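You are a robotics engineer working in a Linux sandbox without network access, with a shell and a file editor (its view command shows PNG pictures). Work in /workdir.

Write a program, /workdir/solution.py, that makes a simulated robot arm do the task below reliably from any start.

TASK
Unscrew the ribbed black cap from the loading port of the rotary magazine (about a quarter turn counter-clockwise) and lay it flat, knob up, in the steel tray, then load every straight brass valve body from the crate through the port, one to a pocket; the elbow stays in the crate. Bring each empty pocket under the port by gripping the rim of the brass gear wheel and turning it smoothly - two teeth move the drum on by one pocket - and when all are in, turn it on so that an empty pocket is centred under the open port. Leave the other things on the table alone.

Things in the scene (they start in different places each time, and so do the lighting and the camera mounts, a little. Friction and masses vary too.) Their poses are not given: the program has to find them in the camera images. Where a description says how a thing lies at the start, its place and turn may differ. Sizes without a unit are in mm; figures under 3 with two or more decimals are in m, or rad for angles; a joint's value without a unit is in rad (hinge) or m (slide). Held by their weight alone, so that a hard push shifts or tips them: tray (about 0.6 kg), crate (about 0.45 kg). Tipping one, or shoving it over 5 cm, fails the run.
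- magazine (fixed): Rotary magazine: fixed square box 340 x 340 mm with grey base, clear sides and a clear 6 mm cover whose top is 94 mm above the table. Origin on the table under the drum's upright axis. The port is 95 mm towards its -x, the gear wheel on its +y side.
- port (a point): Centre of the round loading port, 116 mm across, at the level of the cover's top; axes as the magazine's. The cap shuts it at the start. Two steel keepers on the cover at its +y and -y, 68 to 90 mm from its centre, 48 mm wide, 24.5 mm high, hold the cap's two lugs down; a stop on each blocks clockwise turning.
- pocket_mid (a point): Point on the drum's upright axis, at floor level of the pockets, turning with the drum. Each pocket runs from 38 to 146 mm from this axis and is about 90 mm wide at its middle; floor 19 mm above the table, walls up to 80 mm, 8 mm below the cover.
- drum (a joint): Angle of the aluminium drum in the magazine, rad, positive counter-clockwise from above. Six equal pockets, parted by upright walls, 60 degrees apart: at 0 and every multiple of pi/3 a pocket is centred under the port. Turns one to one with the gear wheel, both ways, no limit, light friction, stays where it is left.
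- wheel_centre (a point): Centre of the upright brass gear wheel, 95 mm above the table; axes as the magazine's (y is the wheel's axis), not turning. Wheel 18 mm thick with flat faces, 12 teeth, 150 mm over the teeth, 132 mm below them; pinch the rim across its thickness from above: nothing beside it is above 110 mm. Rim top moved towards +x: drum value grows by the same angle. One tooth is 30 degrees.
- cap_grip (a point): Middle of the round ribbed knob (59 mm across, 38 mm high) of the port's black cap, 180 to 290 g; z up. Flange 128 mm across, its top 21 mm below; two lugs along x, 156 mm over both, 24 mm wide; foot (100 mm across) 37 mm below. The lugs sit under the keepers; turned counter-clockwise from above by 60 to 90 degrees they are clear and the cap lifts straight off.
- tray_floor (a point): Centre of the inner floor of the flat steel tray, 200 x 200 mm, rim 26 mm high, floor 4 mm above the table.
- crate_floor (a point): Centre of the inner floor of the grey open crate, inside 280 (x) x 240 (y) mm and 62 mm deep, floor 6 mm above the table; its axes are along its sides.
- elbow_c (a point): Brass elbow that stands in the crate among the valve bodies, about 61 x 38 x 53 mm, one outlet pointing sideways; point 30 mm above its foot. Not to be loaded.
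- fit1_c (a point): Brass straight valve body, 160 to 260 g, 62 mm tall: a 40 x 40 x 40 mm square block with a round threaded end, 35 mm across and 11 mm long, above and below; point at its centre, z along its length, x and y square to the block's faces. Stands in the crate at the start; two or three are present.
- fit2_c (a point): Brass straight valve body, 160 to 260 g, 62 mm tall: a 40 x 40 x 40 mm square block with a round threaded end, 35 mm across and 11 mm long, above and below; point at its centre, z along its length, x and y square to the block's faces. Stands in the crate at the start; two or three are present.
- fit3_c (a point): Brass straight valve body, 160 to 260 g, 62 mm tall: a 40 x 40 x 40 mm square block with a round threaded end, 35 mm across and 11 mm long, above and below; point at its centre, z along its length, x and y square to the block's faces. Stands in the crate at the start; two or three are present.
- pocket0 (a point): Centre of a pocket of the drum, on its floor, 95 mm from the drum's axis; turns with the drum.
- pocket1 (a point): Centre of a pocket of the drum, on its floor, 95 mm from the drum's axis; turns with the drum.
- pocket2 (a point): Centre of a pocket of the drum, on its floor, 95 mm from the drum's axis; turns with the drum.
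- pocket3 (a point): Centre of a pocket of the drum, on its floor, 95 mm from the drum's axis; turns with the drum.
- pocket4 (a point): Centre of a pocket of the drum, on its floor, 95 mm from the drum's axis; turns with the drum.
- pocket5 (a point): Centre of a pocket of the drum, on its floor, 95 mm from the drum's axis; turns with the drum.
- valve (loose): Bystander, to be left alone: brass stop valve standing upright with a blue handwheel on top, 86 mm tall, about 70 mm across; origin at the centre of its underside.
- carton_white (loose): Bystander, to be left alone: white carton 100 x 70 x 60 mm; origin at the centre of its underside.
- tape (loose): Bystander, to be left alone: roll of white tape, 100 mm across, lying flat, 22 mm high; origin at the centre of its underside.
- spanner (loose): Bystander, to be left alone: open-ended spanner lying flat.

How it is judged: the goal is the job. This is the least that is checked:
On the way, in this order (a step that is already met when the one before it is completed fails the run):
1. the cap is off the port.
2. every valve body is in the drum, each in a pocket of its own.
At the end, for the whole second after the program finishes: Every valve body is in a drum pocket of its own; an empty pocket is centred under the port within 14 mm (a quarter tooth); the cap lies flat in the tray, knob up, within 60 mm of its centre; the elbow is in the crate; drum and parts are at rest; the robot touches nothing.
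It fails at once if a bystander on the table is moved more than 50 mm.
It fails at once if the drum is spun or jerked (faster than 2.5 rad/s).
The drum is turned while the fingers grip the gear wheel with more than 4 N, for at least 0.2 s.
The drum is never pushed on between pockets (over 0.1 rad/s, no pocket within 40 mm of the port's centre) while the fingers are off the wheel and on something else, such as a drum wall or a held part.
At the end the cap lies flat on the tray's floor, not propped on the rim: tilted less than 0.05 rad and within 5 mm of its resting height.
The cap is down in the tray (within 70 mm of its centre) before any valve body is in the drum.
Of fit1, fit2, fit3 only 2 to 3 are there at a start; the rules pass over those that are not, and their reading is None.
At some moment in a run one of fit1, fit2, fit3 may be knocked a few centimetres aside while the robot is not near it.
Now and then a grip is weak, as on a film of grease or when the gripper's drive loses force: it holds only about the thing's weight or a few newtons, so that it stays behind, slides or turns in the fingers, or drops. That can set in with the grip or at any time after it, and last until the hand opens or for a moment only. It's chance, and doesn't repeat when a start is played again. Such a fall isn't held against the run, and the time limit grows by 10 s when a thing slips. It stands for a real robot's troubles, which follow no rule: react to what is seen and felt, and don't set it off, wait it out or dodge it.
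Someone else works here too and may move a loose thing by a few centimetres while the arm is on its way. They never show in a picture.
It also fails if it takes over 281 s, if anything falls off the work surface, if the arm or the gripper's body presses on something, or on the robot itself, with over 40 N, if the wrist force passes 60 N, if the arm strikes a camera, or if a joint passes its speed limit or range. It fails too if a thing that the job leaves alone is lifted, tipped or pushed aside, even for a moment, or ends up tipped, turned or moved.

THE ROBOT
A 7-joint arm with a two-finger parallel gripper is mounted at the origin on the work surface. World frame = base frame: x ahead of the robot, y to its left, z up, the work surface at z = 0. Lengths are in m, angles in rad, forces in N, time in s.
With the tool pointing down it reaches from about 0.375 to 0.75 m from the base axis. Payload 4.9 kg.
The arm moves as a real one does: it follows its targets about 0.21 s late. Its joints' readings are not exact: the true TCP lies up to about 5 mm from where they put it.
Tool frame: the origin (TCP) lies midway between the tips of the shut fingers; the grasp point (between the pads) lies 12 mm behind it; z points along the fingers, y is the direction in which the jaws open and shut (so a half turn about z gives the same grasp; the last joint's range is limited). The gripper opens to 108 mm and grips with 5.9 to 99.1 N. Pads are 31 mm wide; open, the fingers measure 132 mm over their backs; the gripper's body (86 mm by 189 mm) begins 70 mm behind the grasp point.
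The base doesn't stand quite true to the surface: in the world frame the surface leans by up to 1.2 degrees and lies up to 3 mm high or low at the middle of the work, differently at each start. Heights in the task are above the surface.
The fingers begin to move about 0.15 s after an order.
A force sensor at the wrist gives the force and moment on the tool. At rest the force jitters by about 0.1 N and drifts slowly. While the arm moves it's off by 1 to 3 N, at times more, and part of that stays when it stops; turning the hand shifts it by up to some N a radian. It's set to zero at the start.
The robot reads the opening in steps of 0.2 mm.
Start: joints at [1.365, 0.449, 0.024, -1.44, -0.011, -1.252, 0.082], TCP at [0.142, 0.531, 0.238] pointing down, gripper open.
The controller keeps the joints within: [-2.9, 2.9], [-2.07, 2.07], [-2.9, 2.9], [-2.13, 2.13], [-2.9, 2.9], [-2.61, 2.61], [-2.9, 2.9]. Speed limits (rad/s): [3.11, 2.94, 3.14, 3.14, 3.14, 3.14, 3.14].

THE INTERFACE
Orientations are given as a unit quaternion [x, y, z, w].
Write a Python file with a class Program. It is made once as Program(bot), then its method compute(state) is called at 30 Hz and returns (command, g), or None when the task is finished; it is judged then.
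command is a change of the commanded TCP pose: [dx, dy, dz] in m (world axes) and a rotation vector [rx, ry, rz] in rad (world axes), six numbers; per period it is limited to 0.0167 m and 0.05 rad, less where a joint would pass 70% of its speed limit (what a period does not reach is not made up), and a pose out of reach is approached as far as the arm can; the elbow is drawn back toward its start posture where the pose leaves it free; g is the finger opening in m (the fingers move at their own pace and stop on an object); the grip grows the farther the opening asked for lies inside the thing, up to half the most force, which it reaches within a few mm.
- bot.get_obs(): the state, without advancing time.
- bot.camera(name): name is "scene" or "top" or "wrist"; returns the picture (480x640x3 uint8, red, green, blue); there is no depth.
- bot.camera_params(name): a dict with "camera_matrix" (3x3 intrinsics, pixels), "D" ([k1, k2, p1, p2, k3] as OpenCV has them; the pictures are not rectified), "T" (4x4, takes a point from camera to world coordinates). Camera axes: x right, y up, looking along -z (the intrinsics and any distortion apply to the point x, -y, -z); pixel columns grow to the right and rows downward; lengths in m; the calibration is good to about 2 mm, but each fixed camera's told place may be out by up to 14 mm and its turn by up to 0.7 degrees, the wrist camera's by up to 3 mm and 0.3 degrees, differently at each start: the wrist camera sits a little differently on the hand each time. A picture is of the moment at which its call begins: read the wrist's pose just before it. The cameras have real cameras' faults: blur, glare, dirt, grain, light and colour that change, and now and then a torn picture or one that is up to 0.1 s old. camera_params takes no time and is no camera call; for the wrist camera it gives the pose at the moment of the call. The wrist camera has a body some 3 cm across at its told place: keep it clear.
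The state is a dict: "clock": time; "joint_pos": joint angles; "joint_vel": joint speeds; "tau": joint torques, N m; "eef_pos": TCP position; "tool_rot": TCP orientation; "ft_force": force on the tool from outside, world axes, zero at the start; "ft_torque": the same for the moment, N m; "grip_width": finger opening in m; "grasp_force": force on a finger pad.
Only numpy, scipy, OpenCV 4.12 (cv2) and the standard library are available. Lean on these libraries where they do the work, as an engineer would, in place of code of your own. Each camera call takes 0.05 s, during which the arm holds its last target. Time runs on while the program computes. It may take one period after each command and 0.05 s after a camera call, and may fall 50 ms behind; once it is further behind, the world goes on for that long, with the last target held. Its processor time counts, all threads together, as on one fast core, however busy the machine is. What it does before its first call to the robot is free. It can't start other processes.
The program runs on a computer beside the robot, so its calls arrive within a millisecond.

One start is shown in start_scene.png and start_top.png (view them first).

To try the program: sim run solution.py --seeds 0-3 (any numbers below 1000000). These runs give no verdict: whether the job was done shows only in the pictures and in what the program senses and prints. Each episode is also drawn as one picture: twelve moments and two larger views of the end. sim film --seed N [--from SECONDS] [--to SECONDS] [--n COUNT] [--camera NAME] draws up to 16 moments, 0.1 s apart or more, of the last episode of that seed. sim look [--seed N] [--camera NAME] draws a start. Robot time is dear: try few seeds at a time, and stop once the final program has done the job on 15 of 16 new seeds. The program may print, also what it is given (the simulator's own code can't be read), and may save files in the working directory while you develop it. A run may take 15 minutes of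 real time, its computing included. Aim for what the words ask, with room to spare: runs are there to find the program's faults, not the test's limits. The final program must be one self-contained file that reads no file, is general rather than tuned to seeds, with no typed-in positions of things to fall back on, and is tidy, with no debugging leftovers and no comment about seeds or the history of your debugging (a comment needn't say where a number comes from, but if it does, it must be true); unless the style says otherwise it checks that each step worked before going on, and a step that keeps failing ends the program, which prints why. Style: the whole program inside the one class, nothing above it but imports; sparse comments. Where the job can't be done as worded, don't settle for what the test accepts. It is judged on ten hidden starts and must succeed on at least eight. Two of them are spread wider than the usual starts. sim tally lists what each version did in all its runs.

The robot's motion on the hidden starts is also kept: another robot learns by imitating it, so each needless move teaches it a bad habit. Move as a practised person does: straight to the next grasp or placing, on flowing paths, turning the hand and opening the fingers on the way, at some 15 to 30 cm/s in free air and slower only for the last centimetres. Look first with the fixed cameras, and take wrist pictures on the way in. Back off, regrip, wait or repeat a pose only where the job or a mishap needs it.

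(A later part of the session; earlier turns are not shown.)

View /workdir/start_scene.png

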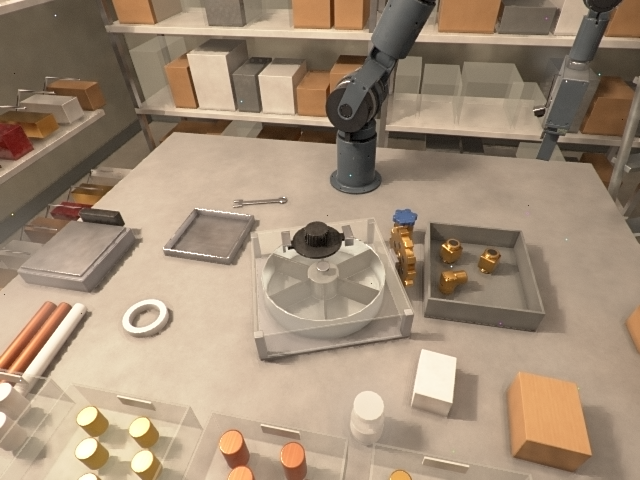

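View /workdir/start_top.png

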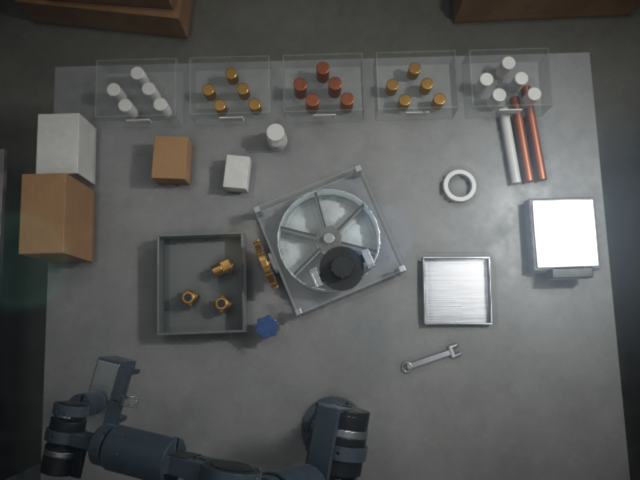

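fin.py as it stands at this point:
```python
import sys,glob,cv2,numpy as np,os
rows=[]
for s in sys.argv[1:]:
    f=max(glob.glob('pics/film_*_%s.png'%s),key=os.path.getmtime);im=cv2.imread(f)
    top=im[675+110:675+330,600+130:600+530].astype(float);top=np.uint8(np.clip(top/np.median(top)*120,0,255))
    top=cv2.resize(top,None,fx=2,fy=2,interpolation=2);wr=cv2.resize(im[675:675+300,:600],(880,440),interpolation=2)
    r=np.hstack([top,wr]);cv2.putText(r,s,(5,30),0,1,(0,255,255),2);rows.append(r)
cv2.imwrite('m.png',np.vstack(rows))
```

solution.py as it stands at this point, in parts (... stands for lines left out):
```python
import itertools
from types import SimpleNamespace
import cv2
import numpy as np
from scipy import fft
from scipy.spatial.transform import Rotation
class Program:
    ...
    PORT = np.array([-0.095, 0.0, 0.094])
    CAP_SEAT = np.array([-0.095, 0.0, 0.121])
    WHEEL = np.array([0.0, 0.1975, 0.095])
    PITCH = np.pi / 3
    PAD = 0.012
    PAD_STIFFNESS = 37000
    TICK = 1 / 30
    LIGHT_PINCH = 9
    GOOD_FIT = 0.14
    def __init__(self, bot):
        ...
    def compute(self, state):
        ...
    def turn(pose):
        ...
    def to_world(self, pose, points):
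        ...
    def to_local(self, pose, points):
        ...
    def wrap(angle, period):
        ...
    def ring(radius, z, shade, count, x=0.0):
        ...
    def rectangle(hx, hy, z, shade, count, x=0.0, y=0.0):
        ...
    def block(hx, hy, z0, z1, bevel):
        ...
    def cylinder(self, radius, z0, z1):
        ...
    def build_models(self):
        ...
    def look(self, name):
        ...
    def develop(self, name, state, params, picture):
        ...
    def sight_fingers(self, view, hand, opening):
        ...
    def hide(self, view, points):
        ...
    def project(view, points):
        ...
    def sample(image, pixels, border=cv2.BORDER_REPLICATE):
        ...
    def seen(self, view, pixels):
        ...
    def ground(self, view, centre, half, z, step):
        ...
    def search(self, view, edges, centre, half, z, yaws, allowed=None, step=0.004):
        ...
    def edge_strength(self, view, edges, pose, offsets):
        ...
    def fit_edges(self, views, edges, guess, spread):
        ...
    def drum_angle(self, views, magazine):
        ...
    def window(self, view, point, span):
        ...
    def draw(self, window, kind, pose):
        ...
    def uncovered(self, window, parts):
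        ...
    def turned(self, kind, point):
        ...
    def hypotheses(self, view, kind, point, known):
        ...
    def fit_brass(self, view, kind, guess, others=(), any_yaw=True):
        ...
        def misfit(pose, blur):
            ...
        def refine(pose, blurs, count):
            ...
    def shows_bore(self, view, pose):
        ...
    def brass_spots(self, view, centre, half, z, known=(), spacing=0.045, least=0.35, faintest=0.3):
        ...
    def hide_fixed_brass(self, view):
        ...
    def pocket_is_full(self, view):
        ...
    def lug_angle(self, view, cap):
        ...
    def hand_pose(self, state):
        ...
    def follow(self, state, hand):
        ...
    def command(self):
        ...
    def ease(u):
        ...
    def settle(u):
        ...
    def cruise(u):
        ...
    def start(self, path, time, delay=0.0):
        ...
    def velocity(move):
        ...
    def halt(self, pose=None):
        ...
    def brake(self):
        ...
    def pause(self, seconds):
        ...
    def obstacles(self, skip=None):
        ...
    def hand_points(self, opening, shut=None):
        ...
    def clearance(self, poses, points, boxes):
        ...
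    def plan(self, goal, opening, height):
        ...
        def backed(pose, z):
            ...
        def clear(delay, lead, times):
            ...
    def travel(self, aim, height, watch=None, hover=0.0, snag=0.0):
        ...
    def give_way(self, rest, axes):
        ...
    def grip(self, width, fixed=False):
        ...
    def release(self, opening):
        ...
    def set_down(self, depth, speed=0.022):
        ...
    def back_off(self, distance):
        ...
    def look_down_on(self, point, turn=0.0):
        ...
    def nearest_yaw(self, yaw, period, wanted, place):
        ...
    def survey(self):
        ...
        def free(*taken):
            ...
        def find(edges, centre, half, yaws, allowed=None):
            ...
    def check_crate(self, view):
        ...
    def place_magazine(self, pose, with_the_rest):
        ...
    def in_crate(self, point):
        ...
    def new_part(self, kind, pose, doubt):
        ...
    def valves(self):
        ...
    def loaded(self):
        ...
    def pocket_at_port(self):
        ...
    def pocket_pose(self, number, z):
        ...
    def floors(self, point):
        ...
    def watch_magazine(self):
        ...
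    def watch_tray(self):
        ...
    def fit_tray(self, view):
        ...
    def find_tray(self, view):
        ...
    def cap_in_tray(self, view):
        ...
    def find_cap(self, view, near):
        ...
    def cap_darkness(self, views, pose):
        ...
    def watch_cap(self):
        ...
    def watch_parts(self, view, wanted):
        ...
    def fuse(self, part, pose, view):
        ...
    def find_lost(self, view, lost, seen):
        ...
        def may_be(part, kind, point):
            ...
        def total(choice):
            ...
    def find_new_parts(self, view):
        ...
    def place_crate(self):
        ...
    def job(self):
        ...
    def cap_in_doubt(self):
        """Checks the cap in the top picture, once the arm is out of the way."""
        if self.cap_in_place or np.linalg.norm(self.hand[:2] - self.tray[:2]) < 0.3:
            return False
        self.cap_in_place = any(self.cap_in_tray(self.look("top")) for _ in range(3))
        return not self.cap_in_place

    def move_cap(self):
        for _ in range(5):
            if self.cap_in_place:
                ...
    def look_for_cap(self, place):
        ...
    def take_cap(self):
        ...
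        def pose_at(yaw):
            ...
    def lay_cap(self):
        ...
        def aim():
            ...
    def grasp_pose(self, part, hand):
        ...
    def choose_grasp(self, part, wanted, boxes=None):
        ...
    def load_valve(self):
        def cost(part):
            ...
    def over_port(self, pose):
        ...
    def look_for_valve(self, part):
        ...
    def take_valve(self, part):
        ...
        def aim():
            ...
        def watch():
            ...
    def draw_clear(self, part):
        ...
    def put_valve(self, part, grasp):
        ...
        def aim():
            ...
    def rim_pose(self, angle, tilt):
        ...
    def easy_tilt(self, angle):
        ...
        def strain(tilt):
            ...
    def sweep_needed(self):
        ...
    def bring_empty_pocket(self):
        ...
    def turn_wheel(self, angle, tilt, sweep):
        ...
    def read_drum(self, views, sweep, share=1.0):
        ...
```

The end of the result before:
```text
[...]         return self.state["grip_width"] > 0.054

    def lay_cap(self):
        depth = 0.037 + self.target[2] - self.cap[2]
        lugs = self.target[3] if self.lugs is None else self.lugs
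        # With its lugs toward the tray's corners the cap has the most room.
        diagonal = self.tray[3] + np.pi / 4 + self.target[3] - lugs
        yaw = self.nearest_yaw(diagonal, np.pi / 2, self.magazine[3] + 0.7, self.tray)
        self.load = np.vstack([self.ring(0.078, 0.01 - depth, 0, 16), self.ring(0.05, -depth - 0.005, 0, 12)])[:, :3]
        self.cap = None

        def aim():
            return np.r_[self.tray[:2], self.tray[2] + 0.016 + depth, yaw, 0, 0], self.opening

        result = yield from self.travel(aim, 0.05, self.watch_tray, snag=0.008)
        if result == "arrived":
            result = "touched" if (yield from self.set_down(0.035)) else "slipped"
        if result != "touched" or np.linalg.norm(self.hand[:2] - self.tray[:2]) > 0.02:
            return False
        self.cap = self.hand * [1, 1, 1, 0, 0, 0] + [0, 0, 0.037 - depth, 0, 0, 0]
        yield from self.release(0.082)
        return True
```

```bash
cd /workdir && cp solution.py v35.py && python3 - <<'E'
s=open('solution.py').read()
old='''for _ in range(3))
        return not self.cap_in_place
'''
new='''for _ in range(3))
        if not self.cap_in_place:
            # The side view may have misled the hand, so the tray is now followed from above only.
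            self.tray_offset = None
        return not self.cap_in_place
'''
assert s.count(old)==1
open('cand.py','w').write(s.replace(old,new))
E
python3 -m pyflakes cand.py; grep -n "tray_offset\|cap_in_doubt" cand.py | cut -c1-140; sed -n '/def job/,/Done/p' cand.py
for i in $(seq 170); do pgrep -f client/door.py >/dev/null || break; sleep 1; done; grep -v drawn r2.txt | sed 's/(forces.*limit)//' | cut -c1-240
if ! pgrep -f client/door.py >/dev/null; then (setsid nohup sim run cand.py --seeds 800,808,809,810 > r3.txt 2>&1 &); sleep 3; cat r3.txt; python3 fin.py 804 805 806 807; fi
```

```text
28:        self.magazine = self.tray = self.crate = self.cap = self.stop_valve = self.tray_offset = None
743:                self.tray_offset = pose - self.tray
821:        if np.linalg.norm(self.hand[:2] - self.tray[:2]) > 0.15 or self.tray_offset is None:
827:        move = (pose - self.tray_offset - self.tray)[:2]
1030:            if self.cap_in_doubt():
1042:    def cap_in_doubt(self):
1049:            self.tray_offset = None
    def job(self):
        for attempt in range(3):
            try:
                self.survey()
                break
            except LookupError as missing:
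                if attempt == 2:
                    raise RuntimeError(f"cannot find the {missing} in the fixed cameras' pictures")
        yield
        self.behind = 0
        yield from self.move_cap()
        for _ in range(25):
            yield from self.bring_empty_pocket()
            if self.cap_in_doubt():
                yield from self.look_for_cap(self.cap)
                yield from self.move_cap()
            elif self.valves() or any(self.find_new_parts(self.look(name)) for name in ("top", "scene")):
                yield from self.load_valve()
            else:
                yield from self.back_off(0.07)
                yield from self.pause(0.2)
                print(f"Done: {len(self.filled)} valve bodies loaded.")
```

```bash
cd /workdir && for i in $(seq 45); do pgrep -f client/door.py >/dev/null || break; sleep 1; done; pgrep -af "door.py|box.server" | cut -c1-30; grep -v drawn r2.txt | sed 's/(forces.*limit)//' | cut -c1-240; ls -t pics | head -4
```

```text
part_23_800.png
part_22_800.png
part_21_803.png
part_20_802.png
```

```bash
cd /workdir && (setsid nohup sim run cand.py --seeds 800,808,809 > r3.txt 2>&1 &); sleep 12; ps -eo pid,etimes,pcpu,args --sort=-pcpu | head -9 | cut -c1-24,100-170; cat r3.txt; grep -v drawn r2.txt | sed 's/(forces.*limit)//' | cut -c1-240; ls -t pics | head -4; timeout 10 sim tally | tail -2 | cut -c1-220
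```

```text
  PID ELAPSED %CPU COMMA
 7897    1289  0.5 [kdam
    1   15407  0.3 /proc-block-local-connections --log-vsock-port 5002 --control-vsock-port 500
13104     664  0.0 line_AWS_CA_BUNDLE": "/etc/ssl/certs/ca-certificates.crt", "CLOUDSDK_CORE_CU
   15   15407  0.0 [rcu_
   58   15407  0.0 [khug
   56   15407  0.0 [kcom
bash: line 35: setsid: command not found
part_23_800.png
part_22_800.png
part_21_803.png
part_20_802.png
version 34, exp.py: 1 runs, on seeds 706; peak wrist force 24 N, highest fall 2 mm, largest shift of a thing to be left alone 0 mm
version 35, solution.py as it stands: 12 runs, on seeds 800-807; peak wrist force 33 N, highest fall 1 mm, largest shift of a thing to be left alone 0 mm
```

```bash
cd /workdir && (nohup sim run cand.py --seeds 800,808,809 > r3.txt 2>&1 &); sleep 2; cat r2.txt r3.txt | cut -c1-220; for s in 804 805 806 807; do timeout 15 sim film --seed $s --n 4 --camera top| cut -c1-100; done; python3 -c "
import cv2,glob,os,numpy as np
ims=[cv2.imread(max(glob.glob('pics/part_*_%d.png'%s),key=os.path.getmtime)) for s in (804,805,806,807)]
cv2.imwrite('m3.png',np.vstack([np.hstack(ims[:2]),np.hstack(ims[2:])]))"; pgrep -af "box.server" | cut -c1-10
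```

View /workdir/m3.png

```text
picture: /workdir/pics/part_24_804.png
picture: /workdir/pics/part_25_805.png
picture: /workdir/pics/part_26_806.png
picture: /workdir/pics/part_27_807.png
```

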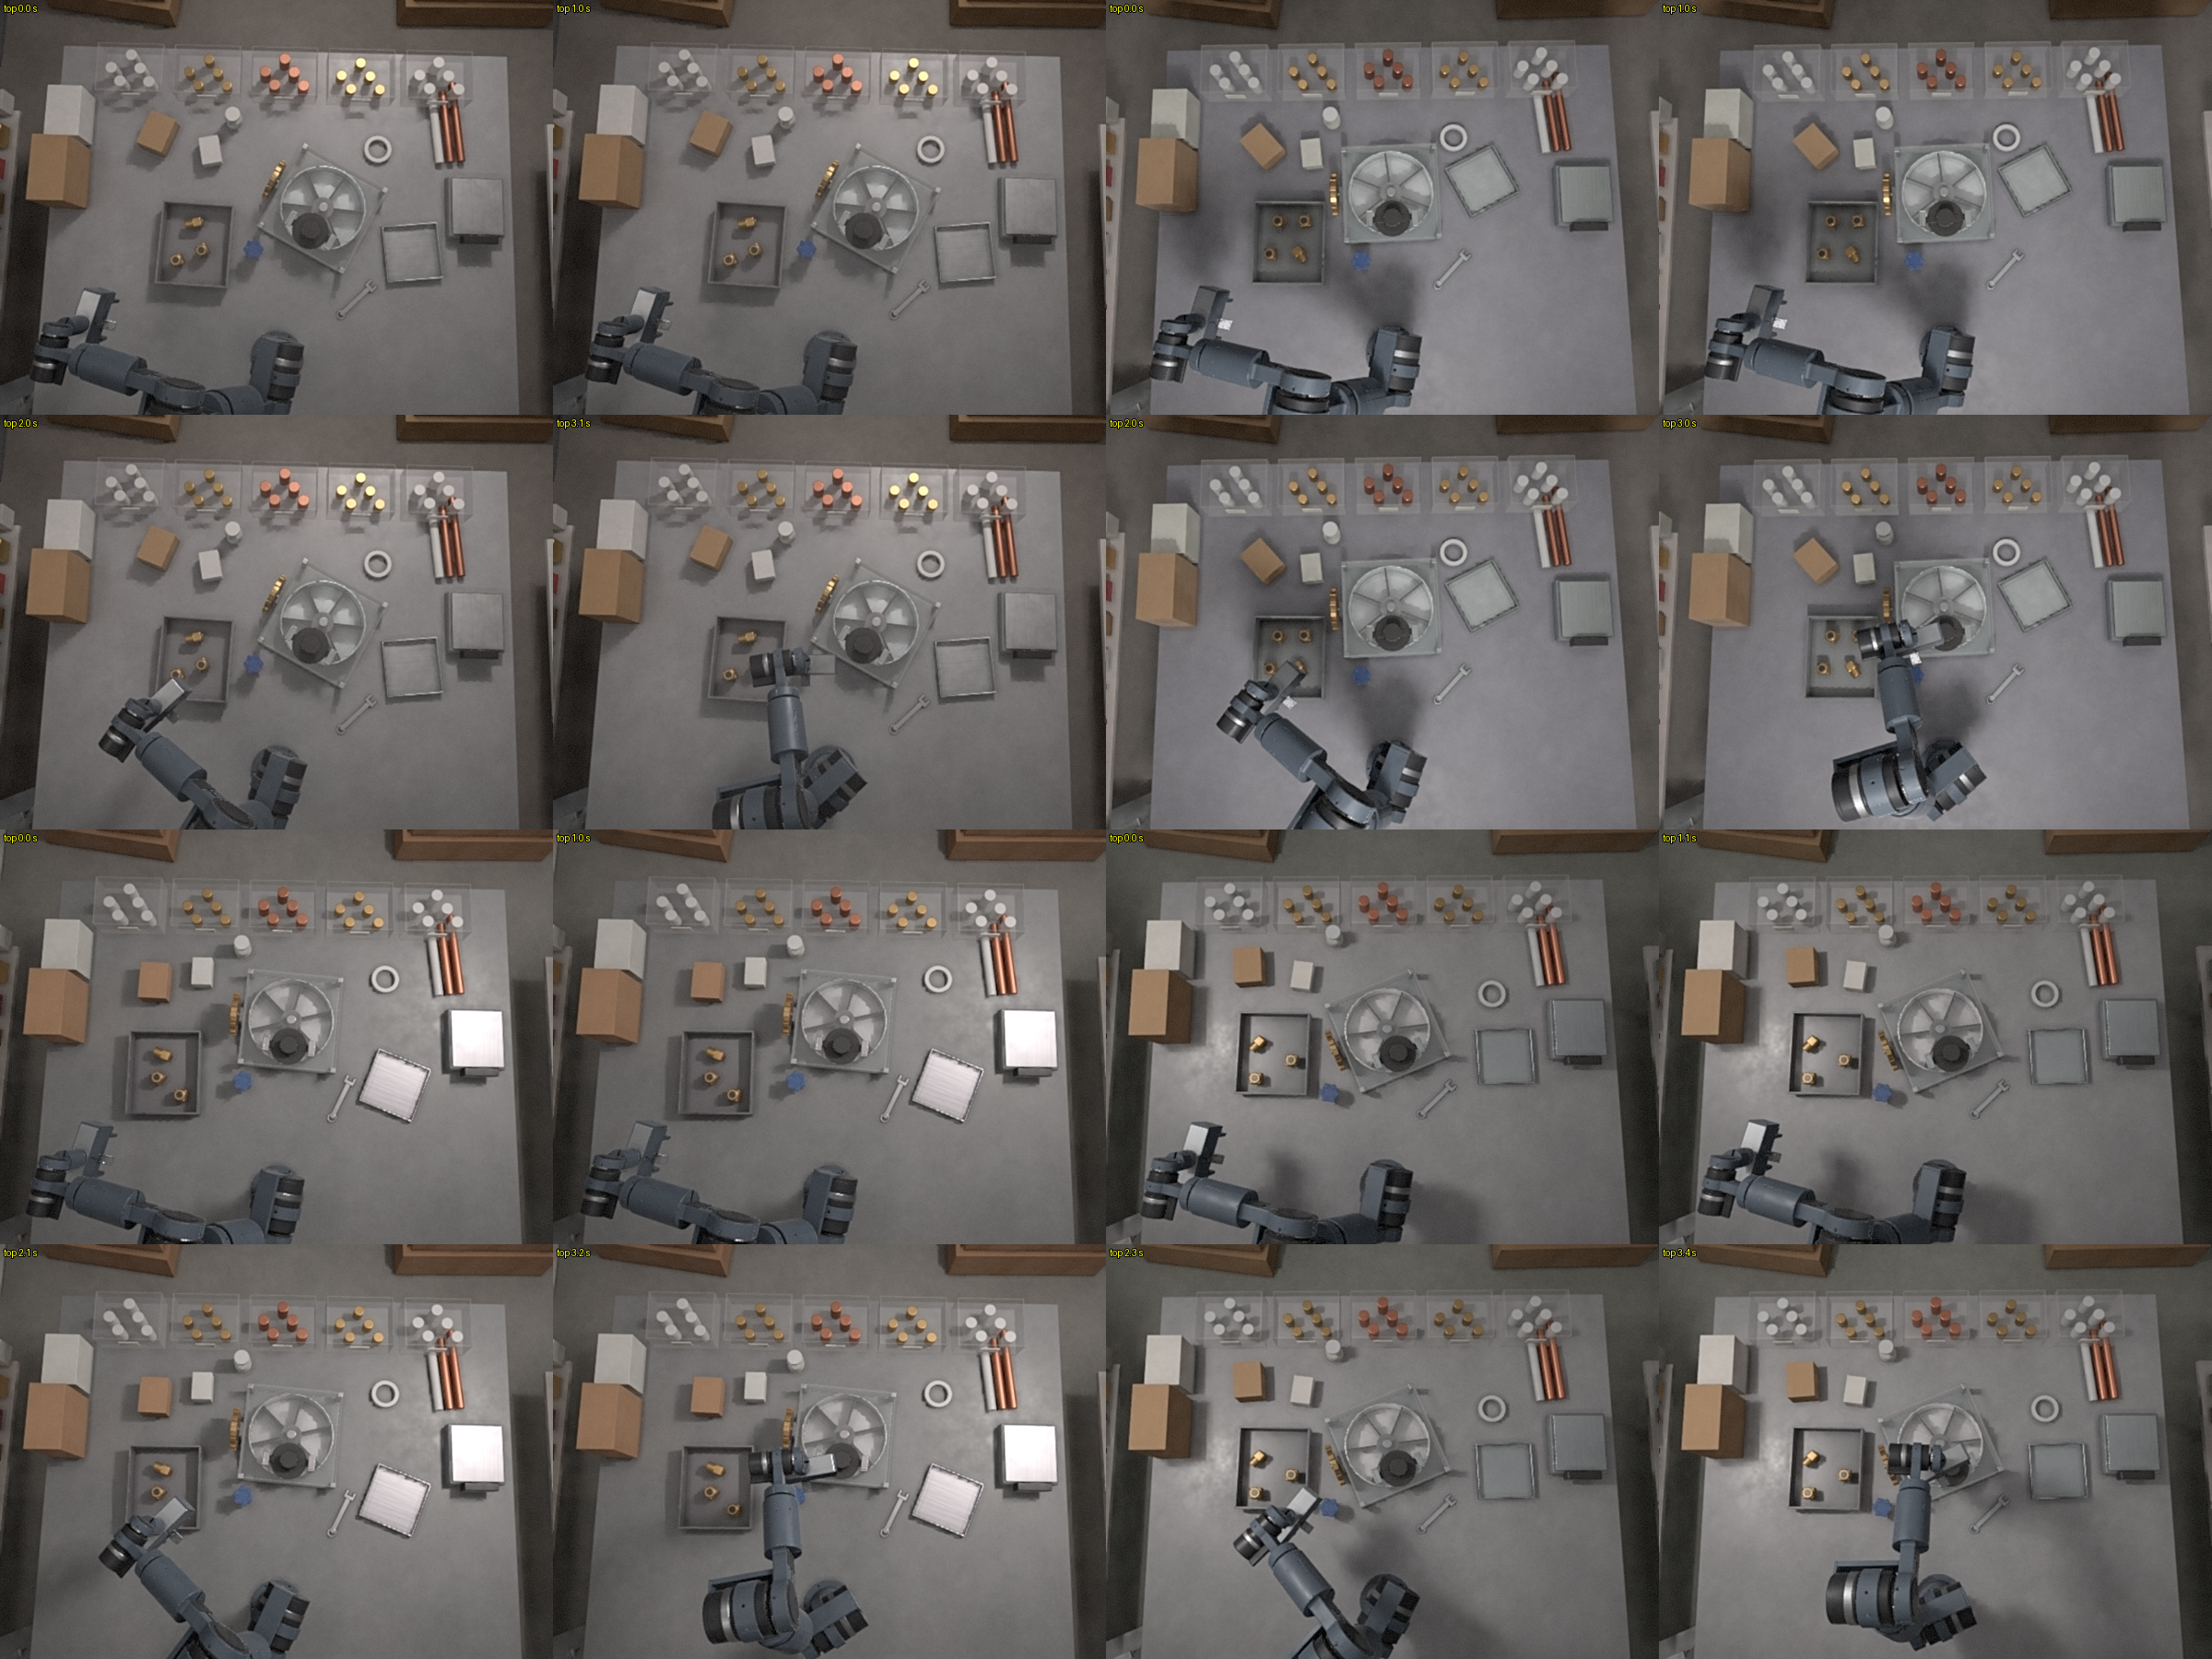

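```bash
cd /workdir && while [ $(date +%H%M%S) -lt 114600 ]; do grep -q "drawn" r3.txt && break; sleep 2; done; sleep 1; sed 's/(forces.*limit)//' r3.txt | cut -c1-240; timeout 10 python3 fin.py 800 808 809 && cp m.png m4.png; timeout 8 sim tally | tail -1 | cut -c1-220
```

View /workdir/m4.png

```text
seed 800: ran (60.57 s, 0.23 s of it while the program computed)
  peaks : {'wrist_N': 20.04, 'joint_speed': 0.61}; upsets: ['tray was moved 15 mm at 8.6 s', 'fit1 knocked at 23.4 s']
  printed:
    The cap is not where it should be: looking for it.
    Done: 2 valve bodies loaded.
seed 808: ran (58.03 s, 0.15 s of it while the program computed)
  peaks : {'wrist_N': 29.63, 'joint_speed': 0.62}; upsets: ['fit3 knocked at 51.0 s']
  printed:
    Done: 3 valve bodies loaded.
seed 809: ran (58.72 s, 0.15 s of it while the program computed)
  peaks : {'wrist_N': 27.16, 'joint_speed': 0.57}; upsets: ['fit3 knocked at 42.7 s']
  printed:
    Done: 3 valve bodies loaded.
seed 800 drawn, picture: /workdir/pics/film_141_800.png
seed 808 drawn, picture: /workdir/pics/film_141_808.png
seed 809 drawn, picture: /workdir/pics/film_141_809.png
3 run
version 36, cand.py: 3 runs, on seeds 800,808-809; peak wrist force 30 N, highest fall 1 mm, largest shift of a thing to be left alone 0 mm
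```

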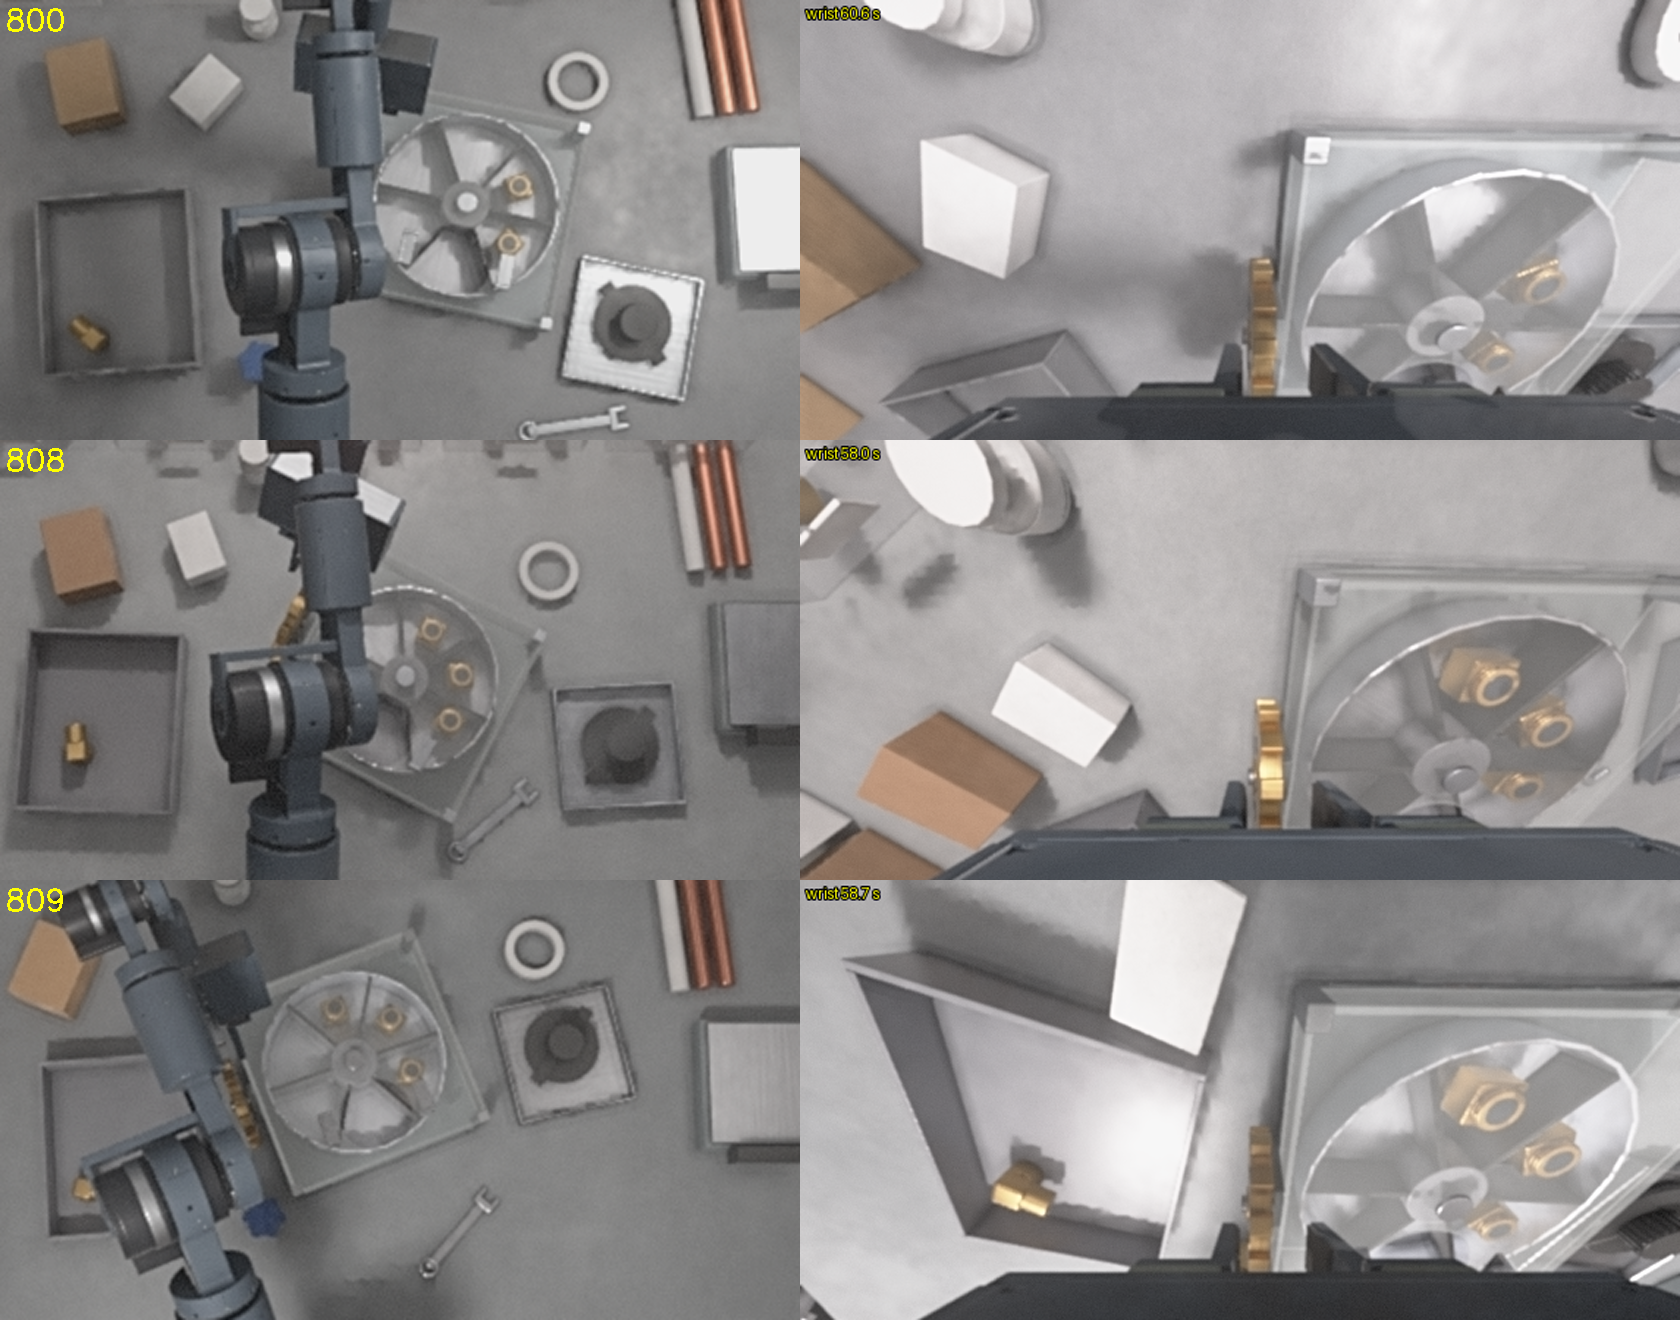

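```bash
cd /workdir && cp cand.py solution.py && python3 -m pyflakes solution.py; grep -nE "^[^ ]" solution.py; grep -niE "seed|debug|open\(|imwrite" solution.py; timeout 8 sim tally | tail -1 | cut -c1-160
```

```text
1:import itertools
2:from types import SimpleNamespace
4:import cv2
5:import numpy as np
6:from scipy import fft
7:from scipy.spatial.transform import Rotation
10:class Program:
version 36, cand.py as it stands: 3 runs, on seeds 800,808-809; peak wrist force 30 N, highest fall 1 mm, largest shift of a thing to be left alone 0 mm
```

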